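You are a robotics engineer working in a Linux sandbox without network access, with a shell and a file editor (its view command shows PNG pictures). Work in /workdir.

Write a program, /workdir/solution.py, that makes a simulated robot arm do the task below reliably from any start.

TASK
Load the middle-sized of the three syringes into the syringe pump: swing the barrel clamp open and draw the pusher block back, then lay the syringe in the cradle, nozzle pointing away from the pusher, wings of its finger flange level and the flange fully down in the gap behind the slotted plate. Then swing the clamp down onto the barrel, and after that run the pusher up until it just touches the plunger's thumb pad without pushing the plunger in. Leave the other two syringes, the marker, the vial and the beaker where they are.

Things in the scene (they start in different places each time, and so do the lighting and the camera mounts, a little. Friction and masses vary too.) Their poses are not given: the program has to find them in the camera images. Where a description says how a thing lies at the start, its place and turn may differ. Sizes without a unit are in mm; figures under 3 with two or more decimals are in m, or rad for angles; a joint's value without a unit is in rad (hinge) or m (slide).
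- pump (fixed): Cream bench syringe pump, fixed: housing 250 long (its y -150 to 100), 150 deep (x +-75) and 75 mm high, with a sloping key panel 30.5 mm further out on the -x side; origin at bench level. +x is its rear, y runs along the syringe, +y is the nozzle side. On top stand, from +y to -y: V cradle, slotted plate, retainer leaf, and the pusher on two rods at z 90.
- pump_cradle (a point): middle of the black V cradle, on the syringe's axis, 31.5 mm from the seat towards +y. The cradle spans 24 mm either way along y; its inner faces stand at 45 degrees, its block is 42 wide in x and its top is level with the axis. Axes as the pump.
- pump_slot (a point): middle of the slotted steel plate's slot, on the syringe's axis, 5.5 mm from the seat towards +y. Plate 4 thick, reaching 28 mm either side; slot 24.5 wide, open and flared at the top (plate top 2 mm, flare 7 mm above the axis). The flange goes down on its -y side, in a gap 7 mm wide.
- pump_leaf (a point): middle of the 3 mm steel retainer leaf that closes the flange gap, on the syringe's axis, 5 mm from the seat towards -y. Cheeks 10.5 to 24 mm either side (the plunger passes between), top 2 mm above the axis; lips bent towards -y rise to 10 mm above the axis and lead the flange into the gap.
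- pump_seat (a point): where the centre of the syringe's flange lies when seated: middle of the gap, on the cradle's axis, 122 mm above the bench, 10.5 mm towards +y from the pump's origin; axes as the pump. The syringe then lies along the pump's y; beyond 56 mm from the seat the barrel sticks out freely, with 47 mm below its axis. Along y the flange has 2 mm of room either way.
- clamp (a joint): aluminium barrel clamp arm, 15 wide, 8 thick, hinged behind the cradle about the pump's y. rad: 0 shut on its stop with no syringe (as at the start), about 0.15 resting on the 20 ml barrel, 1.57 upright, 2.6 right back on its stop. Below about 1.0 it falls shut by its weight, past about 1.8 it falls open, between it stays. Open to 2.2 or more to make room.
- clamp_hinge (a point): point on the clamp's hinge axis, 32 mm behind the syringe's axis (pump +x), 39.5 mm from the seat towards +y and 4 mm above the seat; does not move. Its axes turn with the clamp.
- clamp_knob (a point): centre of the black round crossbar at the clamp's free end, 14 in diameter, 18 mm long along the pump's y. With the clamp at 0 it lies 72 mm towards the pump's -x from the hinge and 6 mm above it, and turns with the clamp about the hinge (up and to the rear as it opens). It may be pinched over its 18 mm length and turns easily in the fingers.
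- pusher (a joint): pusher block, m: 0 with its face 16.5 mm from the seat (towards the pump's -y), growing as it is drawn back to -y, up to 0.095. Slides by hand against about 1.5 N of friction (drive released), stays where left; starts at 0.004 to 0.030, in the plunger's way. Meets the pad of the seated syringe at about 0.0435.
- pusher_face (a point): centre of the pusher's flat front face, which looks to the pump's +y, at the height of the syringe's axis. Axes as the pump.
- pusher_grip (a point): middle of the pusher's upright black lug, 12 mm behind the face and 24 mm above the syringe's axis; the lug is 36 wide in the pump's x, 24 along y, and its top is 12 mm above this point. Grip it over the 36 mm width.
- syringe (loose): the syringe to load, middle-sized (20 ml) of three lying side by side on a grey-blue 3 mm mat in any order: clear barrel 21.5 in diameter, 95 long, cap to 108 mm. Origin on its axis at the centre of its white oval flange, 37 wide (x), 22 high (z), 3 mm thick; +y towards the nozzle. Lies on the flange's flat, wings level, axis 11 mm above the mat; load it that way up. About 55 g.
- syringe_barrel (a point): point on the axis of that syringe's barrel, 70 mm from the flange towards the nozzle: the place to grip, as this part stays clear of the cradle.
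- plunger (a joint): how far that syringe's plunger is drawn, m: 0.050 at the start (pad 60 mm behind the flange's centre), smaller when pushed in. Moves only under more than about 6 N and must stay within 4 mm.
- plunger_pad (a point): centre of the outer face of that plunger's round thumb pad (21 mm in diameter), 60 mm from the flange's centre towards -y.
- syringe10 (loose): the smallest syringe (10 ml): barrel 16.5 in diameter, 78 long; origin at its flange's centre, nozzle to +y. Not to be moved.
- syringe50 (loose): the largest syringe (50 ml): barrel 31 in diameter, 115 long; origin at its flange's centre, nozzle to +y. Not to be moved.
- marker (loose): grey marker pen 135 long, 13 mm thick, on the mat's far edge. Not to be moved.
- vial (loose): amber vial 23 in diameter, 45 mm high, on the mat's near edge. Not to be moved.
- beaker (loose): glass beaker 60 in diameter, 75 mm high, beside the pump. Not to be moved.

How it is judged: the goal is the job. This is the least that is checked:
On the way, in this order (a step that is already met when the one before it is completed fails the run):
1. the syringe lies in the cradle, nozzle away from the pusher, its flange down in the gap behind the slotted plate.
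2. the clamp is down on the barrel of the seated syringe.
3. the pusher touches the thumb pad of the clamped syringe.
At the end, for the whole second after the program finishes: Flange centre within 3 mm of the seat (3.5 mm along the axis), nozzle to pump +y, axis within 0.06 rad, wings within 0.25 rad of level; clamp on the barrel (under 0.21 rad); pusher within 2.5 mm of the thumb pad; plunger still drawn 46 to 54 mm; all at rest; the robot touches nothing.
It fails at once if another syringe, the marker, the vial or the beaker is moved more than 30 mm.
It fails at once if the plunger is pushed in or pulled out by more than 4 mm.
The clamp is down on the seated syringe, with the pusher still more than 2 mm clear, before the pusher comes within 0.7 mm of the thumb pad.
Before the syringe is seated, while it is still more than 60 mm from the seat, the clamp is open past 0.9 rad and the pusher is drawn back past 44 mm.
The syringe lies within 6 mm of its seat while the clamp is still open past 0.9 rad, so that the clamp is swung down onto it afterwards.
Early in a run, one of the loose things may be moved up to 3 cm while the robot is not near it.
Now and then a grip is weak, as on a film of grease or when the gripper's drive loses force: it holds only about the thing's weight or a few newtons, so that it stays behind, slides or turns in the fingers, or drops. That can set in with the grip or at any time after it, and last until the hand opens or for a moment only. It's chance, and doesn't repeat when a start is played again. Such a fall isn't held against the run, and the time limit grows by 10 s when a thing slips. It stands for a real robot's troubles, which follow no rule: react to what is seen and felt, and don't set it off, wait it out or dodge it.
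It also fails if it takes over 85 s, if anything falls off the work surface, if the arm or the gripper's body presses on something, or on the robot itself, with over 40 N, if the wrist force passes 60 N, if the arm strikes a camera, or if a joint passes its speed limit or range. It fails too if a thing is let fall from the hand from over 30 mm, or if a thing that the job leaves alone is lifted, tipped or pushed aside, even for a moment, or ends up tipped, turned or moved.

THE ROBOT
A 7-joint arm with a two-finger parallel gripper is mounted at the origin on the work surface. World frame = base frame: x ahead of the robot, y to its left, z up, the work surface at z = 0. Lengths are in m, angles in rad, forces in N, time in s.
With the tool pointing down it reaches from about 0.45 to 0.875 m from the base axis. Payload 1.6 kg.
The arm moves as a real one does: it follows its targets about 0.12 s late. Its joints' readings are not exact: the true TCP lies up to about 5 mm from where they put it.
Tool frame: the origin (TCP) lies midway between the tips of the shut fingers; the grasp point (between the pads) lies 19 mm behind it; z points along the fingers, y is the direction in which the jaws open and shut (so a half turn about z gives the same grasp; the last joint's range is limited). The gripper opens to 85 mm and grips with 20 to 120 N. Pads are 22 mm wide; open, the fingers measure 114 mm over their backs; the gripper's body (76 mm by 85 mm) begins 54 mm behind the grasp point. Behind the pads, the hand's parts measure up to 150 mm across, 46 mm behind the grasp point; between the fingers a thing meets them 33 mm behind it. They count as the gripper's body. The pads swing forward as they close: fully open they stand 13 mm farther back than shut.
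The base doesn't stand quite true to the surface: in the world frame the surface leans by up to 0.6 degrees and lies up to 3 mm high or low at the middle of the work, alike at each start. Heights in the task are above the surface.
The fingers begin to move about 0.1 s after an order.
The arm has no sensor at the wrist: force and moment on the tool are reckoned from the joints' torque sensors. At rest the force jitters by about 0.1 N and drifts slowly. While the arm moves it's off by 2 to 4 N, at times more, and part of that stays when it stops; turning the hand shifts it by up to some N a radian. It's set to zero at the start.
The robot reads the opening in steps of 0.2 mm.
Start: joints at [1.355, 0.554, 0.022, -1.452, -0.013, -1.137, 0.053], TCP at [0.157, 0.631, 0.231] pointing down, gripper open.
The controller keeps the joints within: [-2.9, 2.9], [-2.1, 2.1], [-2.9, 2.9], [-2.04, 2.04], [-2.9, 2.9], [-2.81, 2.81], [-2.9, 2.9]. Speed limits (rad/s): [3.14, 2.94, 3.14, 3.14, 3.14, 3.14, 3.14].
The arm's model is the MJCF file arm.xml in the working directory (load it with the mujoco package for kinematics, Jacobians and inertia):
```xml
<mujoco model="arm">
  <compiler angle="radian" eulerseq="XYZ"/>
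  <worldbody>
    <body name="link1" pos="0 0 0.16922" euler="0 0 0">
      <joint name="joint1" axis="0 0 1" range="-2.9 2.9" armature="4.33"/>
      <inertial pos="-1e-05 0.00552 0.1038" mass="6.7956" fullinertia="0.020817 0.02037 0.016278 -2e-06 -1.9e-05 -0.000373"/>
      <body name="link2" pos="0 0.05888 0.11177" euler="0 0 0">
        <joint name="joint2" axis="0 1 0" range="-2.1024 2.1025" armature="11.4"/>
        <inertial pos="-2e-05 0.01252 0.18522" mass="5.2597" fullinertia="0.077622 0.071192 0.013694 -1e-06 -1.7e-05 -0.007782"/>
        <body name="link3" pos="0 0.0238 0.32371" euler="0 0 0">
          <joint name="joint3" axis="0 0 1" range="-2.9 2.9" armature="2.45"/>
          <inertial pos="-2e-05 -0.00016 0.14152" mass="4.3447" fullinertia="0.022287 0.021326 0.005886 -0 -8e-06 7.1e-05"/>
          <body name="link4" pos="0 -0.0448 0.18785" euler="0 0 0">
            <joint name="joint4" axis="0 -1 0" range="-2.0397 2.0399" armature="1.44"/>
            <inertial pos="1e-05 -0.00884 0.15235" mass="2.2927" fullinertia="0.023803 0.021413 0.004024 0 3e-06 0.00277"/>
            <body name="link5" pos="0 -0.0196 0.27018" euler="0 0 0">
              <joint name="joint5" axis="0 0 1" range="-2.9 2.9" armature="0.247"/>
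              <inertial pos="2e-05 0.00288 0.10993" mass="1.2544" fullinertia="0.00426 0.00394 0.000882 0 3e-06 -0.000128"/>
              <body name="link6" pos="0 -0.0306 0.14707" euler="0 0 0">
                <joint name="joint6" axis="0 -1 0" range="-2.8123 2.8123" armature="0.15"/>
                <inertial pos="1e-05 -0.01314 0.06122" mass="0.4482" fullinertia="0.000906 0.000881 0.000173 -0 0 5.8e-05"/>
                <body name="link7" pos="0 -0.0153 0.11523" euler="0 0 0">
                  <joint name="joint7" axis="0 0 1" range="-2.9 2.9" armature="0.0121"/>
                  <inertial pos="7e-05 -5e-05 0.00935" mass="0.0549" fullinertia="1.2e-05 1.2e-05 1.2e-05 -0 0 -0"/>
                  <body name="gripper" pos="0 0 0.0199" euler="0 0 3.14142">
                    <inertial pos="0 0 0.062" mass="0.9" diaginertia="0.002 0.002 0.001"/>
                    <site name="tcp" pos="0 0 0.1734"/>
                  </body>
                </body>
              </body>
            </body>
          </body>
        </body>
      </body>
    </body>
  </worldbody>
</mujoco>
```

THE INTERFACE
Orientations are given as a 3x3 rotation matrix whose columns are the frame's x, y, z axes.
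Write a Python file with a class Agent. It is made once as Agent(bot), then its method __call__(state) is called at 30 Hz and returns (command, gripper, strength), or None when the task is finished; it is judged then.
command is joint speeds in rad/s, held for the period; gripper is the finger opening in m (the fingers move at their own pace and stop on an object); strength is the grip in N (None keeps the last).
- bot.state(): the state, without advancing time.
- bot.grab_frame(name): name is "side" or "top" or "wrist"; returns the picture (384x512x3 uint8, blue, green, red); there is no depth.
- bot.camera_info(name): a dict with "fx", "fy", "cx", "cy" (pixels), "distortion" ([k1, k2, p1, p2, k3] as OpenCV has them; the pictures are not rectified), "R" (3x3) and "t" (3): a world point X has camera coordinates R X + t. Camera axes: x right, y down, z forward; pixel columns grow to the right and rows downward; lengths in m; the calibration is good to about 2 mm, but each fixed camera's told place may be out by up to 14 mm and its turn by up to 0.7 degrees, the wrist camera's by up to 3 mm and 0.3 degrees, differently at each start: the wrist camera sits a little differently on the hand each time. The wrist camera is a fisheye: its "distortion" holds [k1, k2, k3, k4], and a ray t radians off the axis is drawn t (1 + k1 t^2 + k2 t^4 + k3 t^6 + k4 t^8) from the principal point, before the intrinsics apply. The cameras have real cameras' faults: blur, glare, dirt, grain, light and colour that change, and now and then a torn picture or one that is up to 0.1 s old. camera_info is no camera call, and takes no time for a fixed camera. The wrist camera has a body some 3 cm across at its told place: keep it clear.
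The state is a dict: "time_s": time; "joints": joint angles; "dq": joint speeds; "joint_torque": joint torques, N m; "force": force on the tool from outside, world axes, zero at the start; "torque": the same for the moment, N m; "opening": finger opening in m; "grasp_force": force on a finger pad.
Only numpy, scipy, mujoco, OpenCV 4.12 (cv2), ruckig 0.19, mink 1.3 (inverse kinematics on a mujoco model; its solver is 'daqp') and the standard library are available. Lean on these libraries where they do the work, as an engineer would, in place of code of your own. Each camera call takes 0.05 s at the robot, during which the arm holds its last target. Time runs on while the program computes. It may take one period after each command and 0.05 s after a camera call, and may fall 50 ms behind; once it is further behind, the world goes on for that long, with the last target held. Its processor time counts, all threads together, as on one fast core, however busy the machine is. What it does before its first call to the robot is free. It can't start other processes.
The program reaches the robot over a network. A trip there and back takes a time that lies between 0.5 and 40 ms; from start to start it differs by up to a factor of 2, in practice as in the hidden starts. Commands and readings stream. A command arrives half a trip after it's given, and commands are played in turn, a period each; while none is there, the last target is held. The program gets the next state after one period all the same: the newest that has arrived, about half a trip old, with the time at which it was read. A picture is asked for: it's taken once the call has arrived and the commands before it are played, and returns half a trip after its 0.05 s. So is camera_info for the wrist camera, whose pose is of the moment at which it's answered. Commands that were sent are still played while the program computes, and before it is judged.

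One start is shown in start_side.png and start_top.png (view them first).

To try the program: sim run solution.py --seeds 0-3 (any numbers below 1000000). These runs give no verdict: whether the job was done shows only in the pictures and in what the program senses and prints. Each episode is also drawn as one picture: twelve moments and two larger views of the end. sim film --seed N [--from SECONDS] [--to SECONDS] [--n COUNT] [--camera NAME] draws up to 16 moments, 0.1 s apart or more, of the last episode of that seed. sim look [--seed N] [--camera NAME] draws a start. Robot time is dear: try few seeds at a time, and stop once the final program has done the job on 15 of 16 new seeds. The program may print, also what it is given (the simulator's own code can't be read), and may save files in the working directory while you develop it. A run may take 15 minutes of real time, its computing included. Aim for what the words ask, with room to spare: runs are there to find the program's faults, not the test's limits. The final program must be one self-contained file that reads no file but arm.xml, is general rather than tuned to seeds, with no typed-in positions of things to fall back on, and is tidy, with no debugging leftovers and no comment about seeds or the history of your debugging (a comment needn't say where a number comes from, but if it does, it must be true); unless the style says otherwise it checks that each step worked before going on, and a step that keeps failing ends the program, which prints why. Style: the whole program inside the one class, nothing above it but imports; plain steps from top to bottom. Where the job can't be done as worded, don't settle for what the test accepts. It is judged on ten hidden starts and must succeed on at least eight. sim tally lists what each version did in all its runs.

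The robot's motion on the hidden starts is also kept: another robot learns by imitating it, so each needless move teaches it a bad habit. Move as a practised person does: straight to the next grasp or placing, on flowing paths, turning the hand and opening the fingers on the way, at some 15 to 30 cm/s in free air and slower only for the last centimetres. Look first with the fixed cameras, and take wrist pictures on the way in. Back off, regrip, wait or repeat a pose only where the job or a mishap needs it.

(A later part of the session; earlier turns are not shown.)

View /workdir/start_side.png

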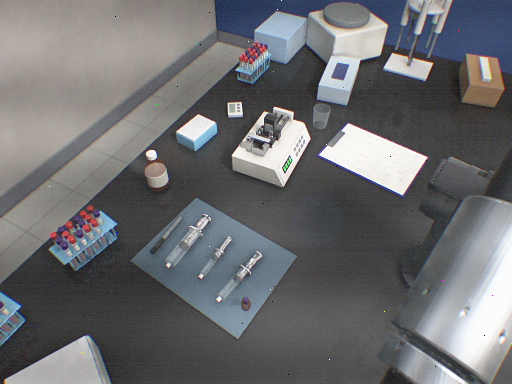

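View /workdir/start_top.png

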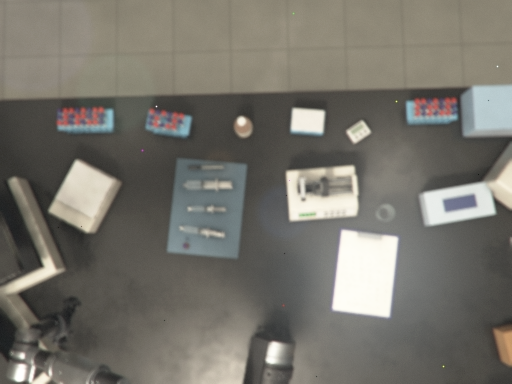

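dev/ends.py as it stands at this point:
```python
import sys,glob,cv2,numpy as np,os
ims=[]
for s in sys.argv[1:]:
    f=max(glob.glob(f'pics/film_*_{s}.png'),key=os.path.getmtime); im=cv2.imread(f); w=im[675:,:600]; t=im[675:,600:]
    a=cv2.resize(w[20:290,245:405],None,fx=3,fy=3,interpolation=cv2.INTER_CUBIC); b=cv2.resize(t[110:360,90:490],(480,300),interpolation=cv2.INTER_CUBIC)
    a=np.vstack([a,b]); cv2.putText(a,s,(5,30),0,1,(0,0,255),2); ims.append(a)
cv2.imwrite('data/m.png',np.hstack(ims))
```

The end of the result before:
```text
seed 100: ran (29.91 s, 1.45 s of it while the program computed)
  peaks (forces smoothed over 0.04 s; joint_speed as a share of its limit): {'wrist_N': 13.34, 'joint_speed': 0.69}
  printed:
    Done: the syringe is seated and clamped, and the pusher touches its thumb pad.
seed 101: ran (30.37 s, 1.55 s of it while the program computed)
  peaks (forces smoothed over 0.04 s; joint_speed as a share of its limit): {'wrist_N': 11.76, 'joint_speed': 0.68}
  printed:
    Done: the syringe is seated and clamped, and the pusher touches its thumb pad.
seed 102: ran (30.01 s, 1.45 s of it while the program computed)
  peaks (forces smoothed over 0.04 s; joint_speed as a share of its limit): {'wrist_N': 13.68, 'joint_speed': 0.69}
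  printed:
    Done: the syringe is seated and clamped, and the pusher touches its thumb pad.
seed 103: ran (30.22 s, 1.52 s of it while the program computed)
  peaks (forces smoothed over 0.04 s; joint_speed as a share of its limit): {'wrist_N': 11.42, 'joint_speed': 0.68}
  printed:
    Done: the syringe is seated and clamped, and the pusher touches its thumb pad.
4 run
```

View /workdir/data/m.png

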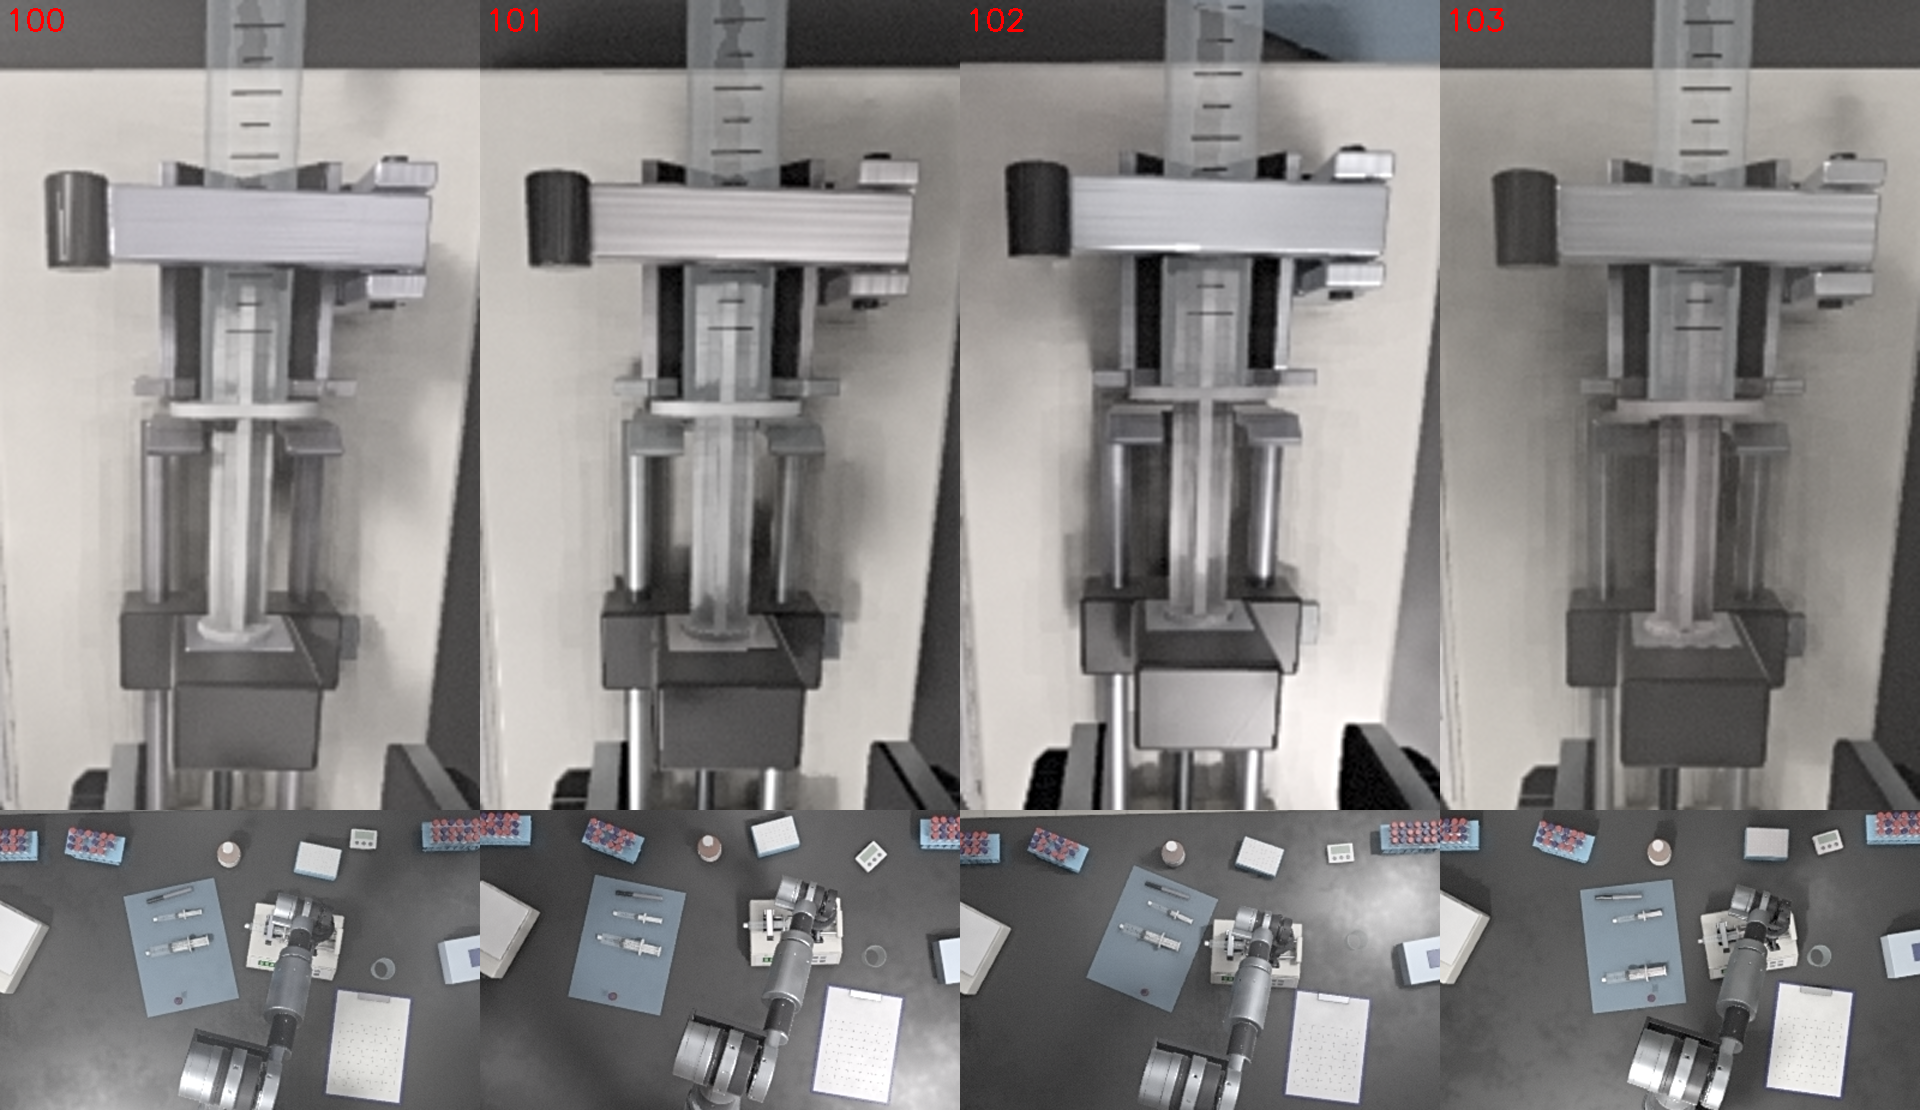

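```bash
cd /workdir && sim run solution.py --seeds 104-107 | grep -v drawn | sed 's/ (forces.*limit)//'; python dev/ends.py 104 105 106 107
```

View /workdir/data/m.png

```text
seed 104: ran (29.97 s, 1.46 s of it while the program computed)
  peaks: {'wrist_N': 13.17, 'joint_speed': 0.69}
  printed:
    Done: the syringe is seated and clamped, and the pusher touches its thumb pad.
seed 105: ran (29.73 s, 1.32 s of it while the program computed)
  peaks: {'wrist_N': 13.0, 'joint_speed': 0.69}
  printed:
    Done: the syringe is seated and clamped, and the pusher touches its thumb pad.
seed 106: ran (30.24 s, 1.46 s of it while the program computed)
  peaks: {'wrist_N': 12.97, 'joint_speed': 0.68}
  printed:
    Done: the syringe is seated and clamped, and the pusher touches its thumb pad.
seed 107: ran (29.12 s, 1.41 s of it while the program computed)
  peaks: {'wrist_N': 13.85, 'joint_speed': 0.68}
  printed:
    Done: the syringe is seated and clamped, and the pusher touches its thumb pad.
4 run
```

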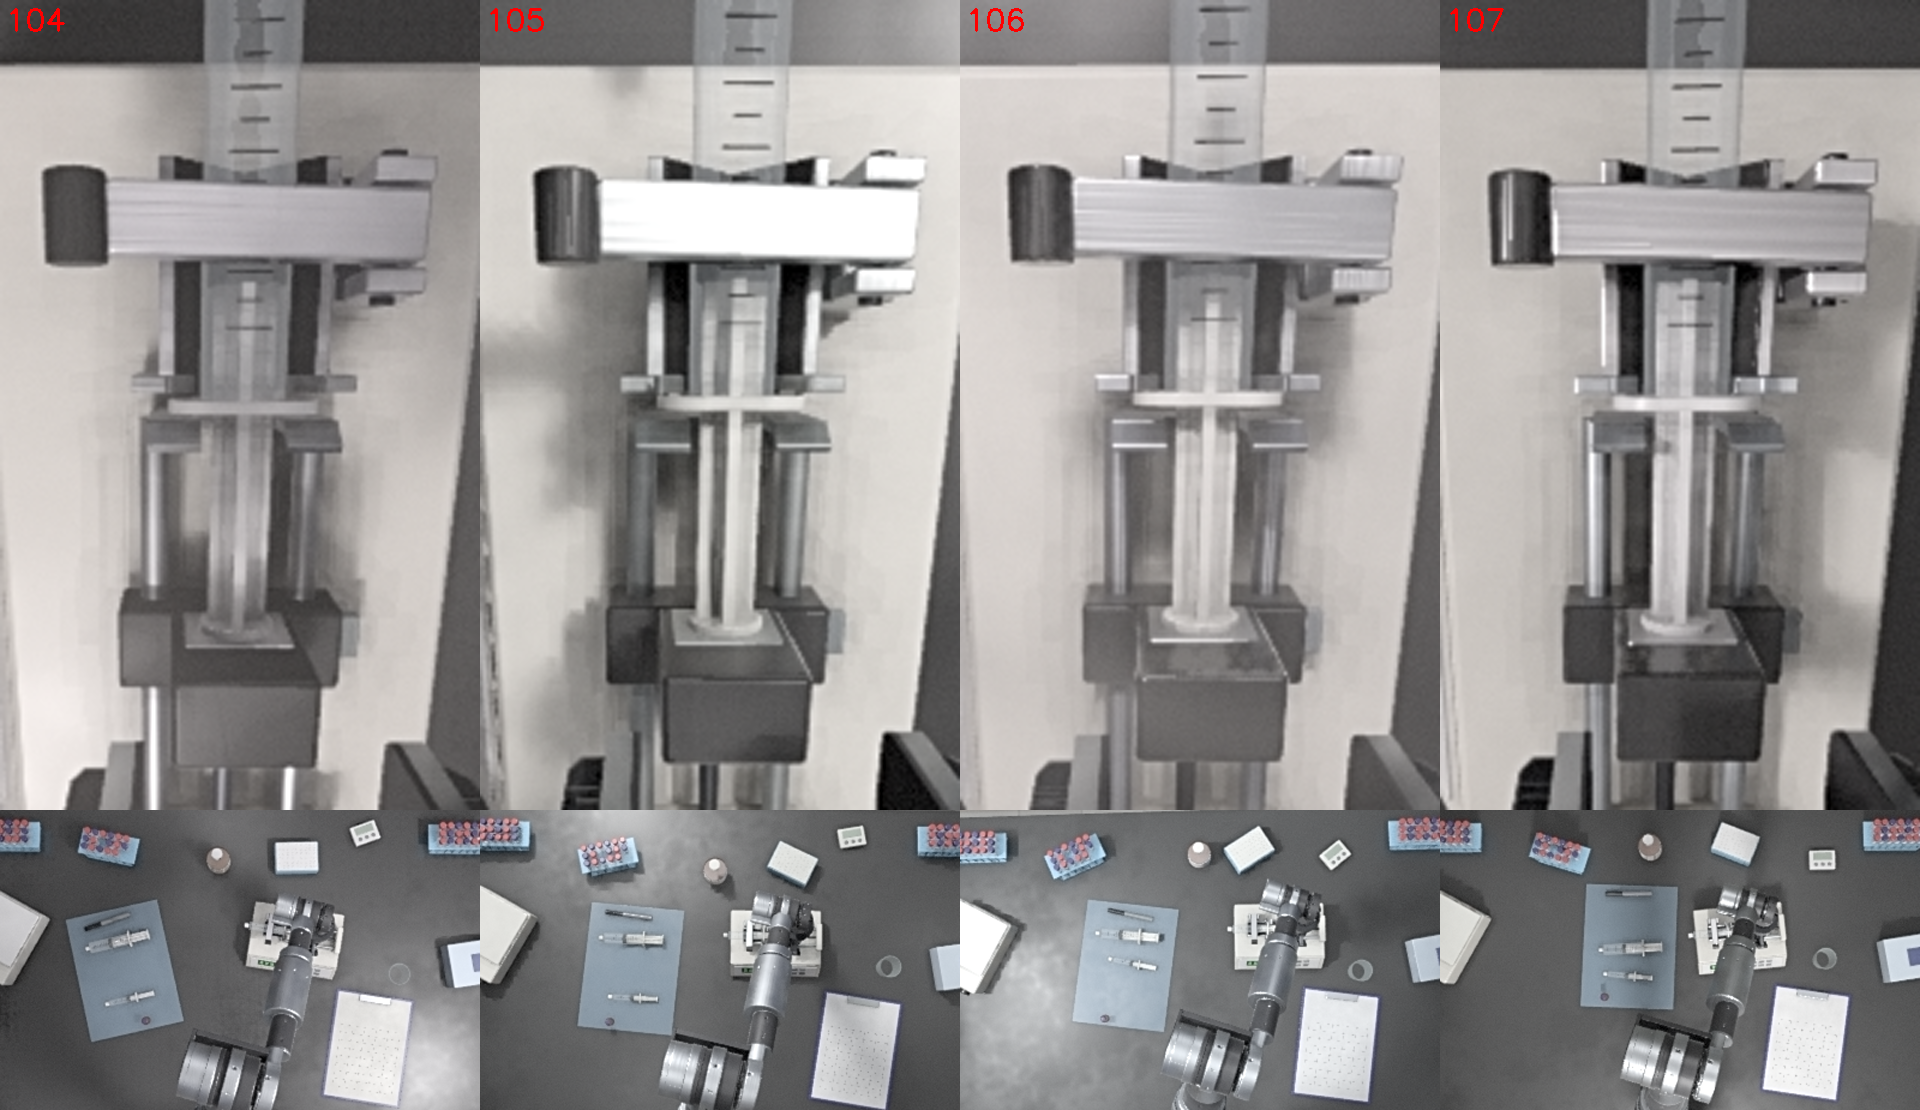

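```bash
cd /workdir && sim run solution.py --seeds 108-111 | grep -v drawn | sed 's/ (forces.*limit)//'; python dev/ends.py 108 109 110 111
```

View /workdir/data/m.png

```text
seed 108: ran (29.14 s, 1.56 s of it while the program computed)
  peaks: {'wrist_N': 15.38, 'joint_speed': 0.68}
  printed:
    Done: the syringe is seated and clamped, and the pusher touches its thumb pad.
seed 109: ran (29.22 s, 1.33 s of it while the program computed)
  peaks: {'wrist_N': 12.69, 'joint_speed': 0.69}
  printed:
    Done: the syringe is seated and clamped, and the pusher touches its thumb pad.
seed 110: ran (30.83 s, 1.43 s of it while the program computed)
  peaks: {'wrist_N': 11.89, 'joint_speed': 0.68}
  printed:
    Done: the syringe is seated and clamped, and the pusher touches its thumb pad.
seed 111: ran (29.5 s, 1.39 s of it while the program computed)
  peaks: {'wrist_N': 13.53, 'joint_speed': 0.68}
  printed:
    Done: the syringe is seated and clamped, and the pusher touches its thumb pad.
4 run
```

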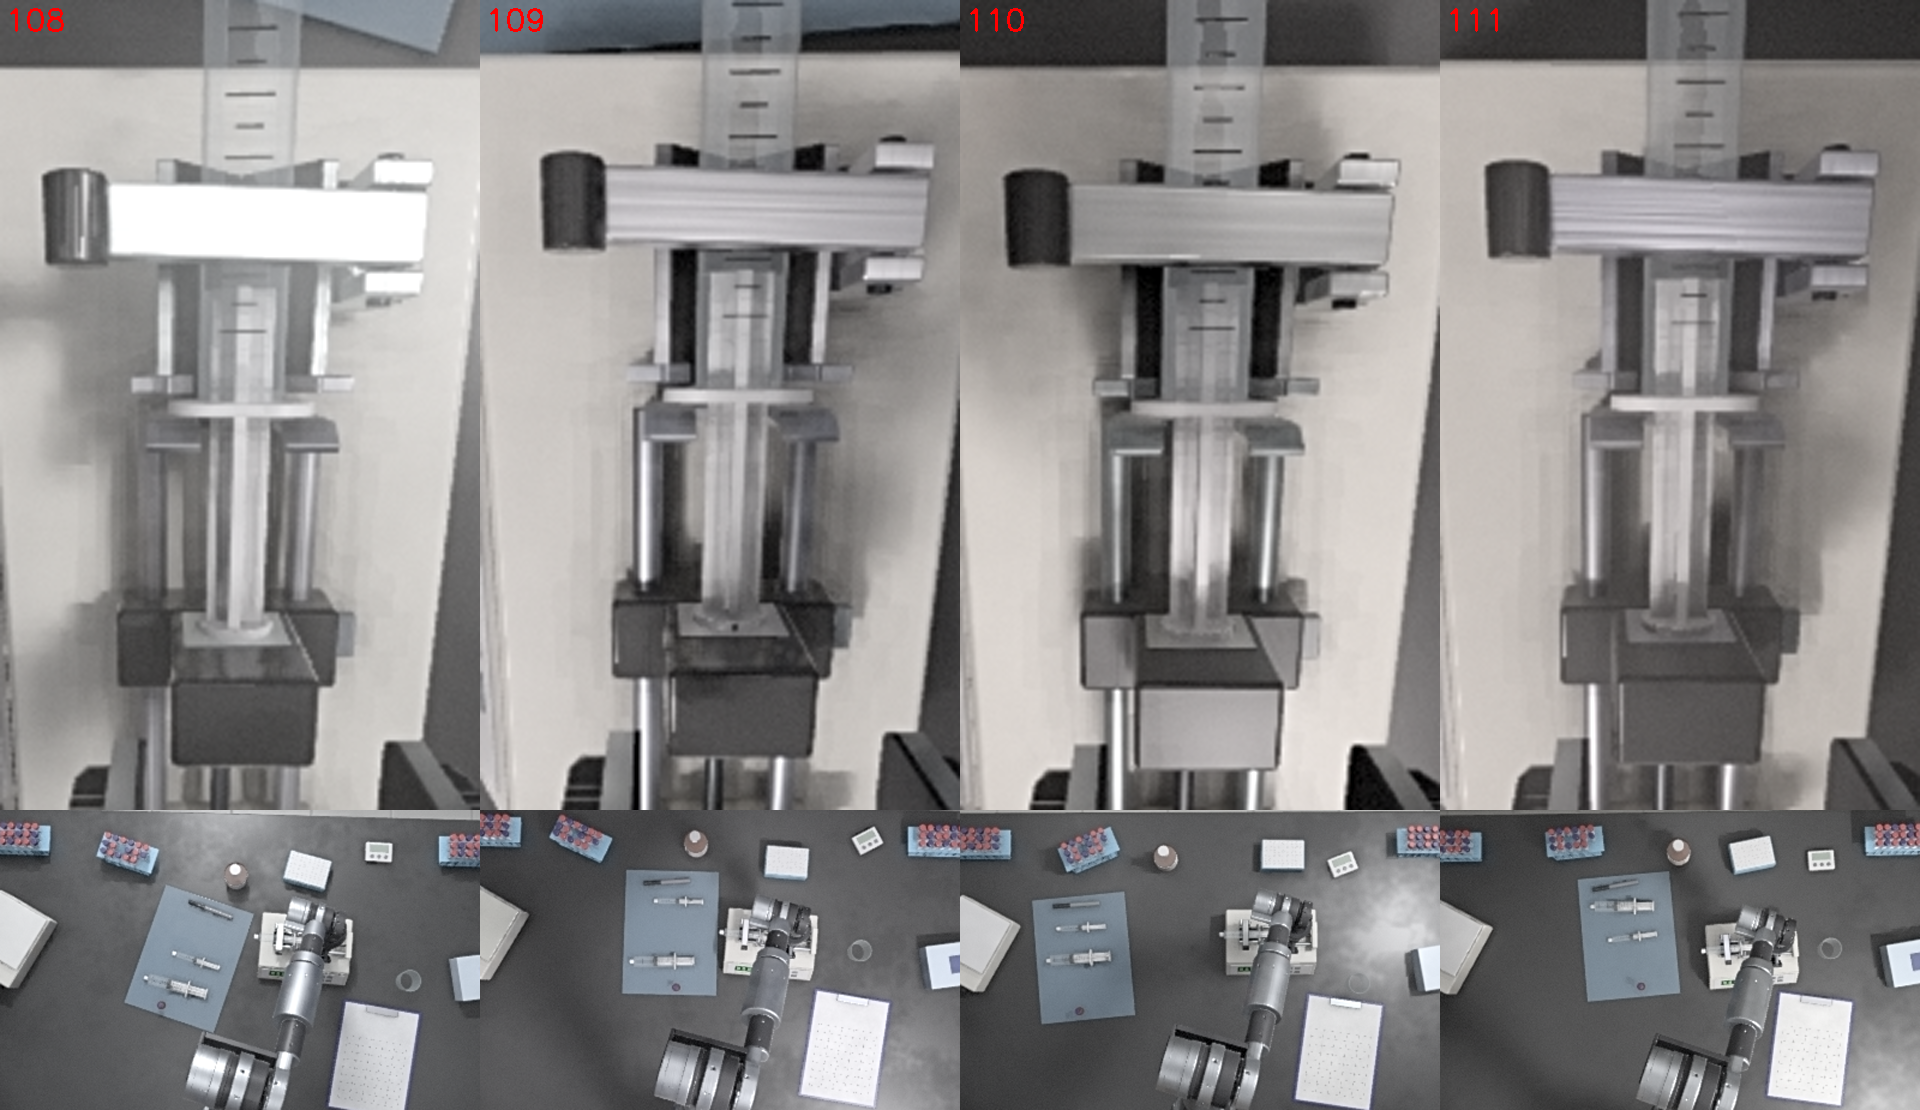

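```bash
cd /workdir && sim run solution.py --seeds 112-115 | grep -v drawn | sed 's/ (forces.*limit)//'; python dev/ends.py 112 113 114 115; sim tally | tail -14; sim film --seed 109 --from 14.8 --to 18.6 --n 12 --camera wrist
```

View /workdir/data/m.png

```text
seed 112: ran (33.87 s, 1.83 s of it while the program computed)
  peaks: {'wrist_N': 14.01, 'joint_speed': 0.7}
  printed:
    15.9 s, load syringe: the grip has gone weak.
    Done: the syringe is seated and clamped, and the pusher touches its thumb pad.
seed 113: ran (30.75 s, 1.56 s of it while the program computed)
  peaks: {'wrist_N': 12.93, 'joint_speed': 0.68}
  printed:
    Done: the syringe is seated and clamped, and the pusher touches its thumb pad.
seed 114: ran (29.89 s, 1.72 s of it while the program computed)
  peaks: {'wrist_N': 11.61, 'joint_speed': 0.67}
  printed:
    Done: the syringe is seated and clamped, and the pusher touches its thumb pad.
seed 115: ran (30.04 s, 1.38 s of it while the program computed)
  peaks: {'wrist_N': 12.17, 'joint_speed': 0.68}
  printed:
    Done: the syringe is seated and clamped, and the pusher touches its thumb pad.
4 run
versions 1-7: 26 runs
version 8, run.py: 1 runs, on seeds 20; peak wrist force 13 N, highest fall 0 mm, largest shift of a thing to be left alone 0 mm
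version 9, run.py: 1 runs, on seeds 21; peak wrist force 15 N, highest fall 0 mm, largest shift of a thing to be left alone 0 mm
version 10, run.py: 1 runs, on seeds 21; peak wrist force 13 N, highest fall 85 mm, largest shift of a thing to be left alone 24 mm
version 11, run.py: 1 runs, on seeds 22; peak wrist force 97 N, highest fall 82 mm, largest shift of a thing to be left alone 0 mm
version 12, run.py: 1 runs, on seeds 22; peak wrist force 14 N, highest fall 130 mm, largest shift of a thing to be left alone 0 mm
version 13, run.py: 1 runs, on seeds 23; peak wrist force 40 N, highest fall 0 mm, largest shift of a thing to be left alone 0 mm
version 14, run.py: 1 runs, on seeds 24; peak wrist force 11 N, highest fall 0 mm, largest shift of a thing to be left alone 0 mm
version 15, run.py: 4 runs, on seeds 24-27; peak wrist force 17 N, highest fall 0 mm, largest shift of a thing to be left alone 0 mm
version 16, run.py: 1 runs, on seeds 28; peak wrist force 32 N, highest fall 30 mm, largest shift of a thing to be left alone 0 mm
version 17, run.py: 1 runs, on seeds 29; peak wrist force 13 N, highest fall 0 mm, largest shift of a thing to be left alone 0 mm
version 18, run.py: 1 runs, on seeds 28; peak wrist force 54 N, highest fall 0 mm, largest shift of a thing to be left alone 0 mm
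version 19, solution.py as it stands: 16 runs, on seeds 100-115; peak wrist force 15 N, highest fall 0 mm, largest shift of a thing to be left alone 0 mm
picture: /workdir/pics/part_7_109.png
```

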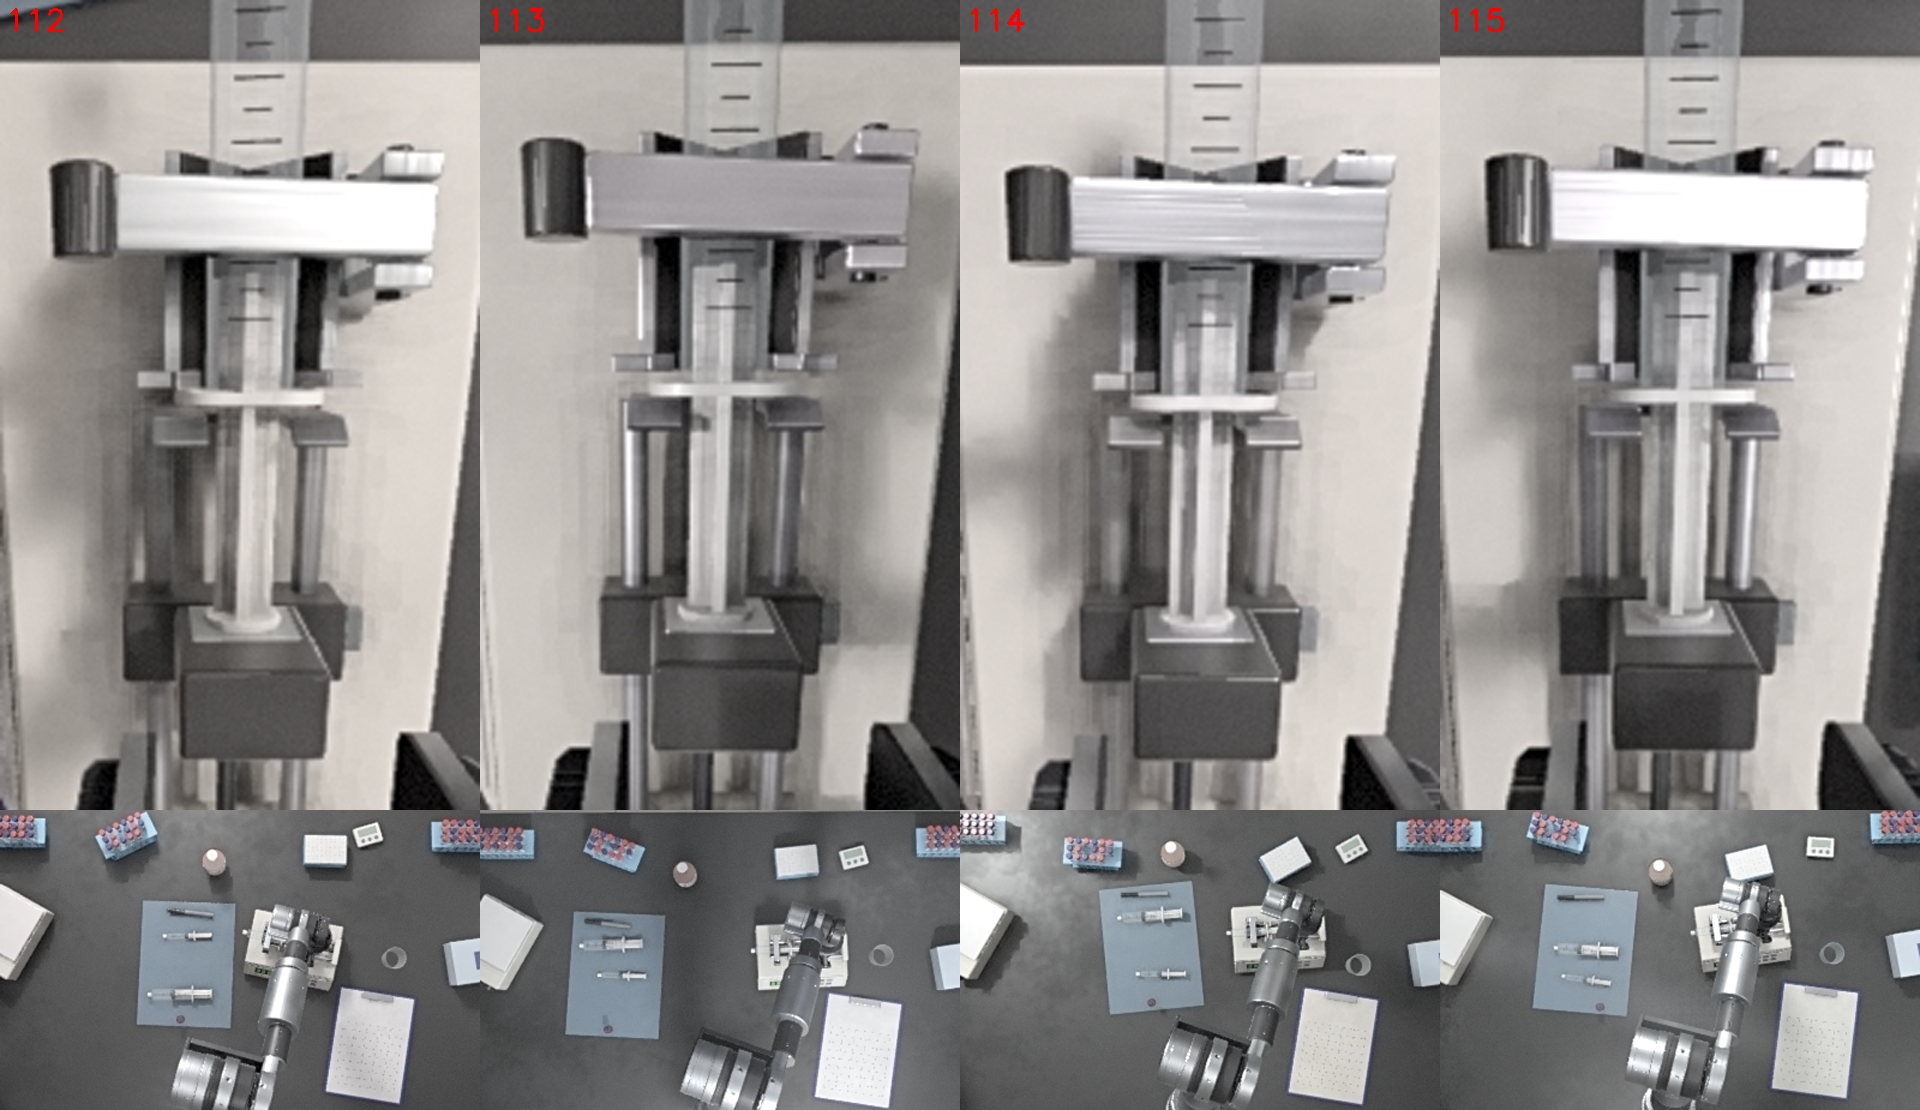

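View /workdir/pics/part_7_109.png

```bash
cd /workdir && grep -n -i -e seed -e pickle -e 'open(' -e debug solution.py; wc -l solution.py; sim tally | tail -1
```

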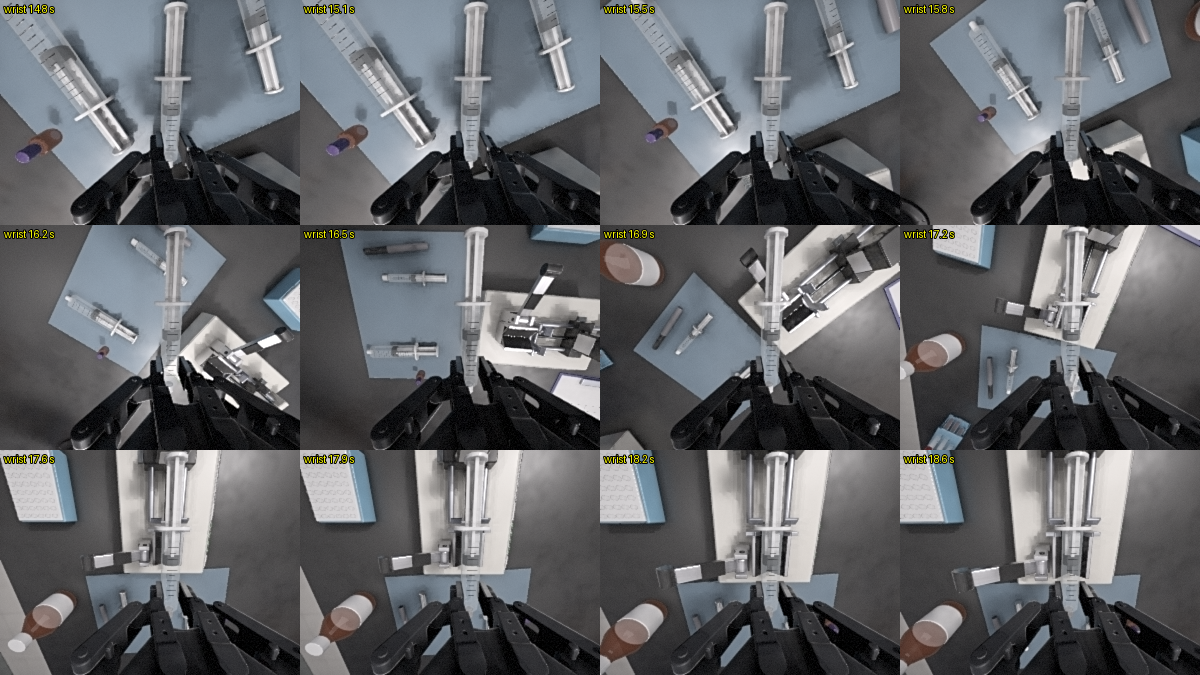

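```text
927 solution.py
version 19, solution.py as it stands: 16 runs, on seeds 100-115; peak wrist force 15 N, highest fall 0 mm, largest shift of a thing to be left alone 0 mm
```

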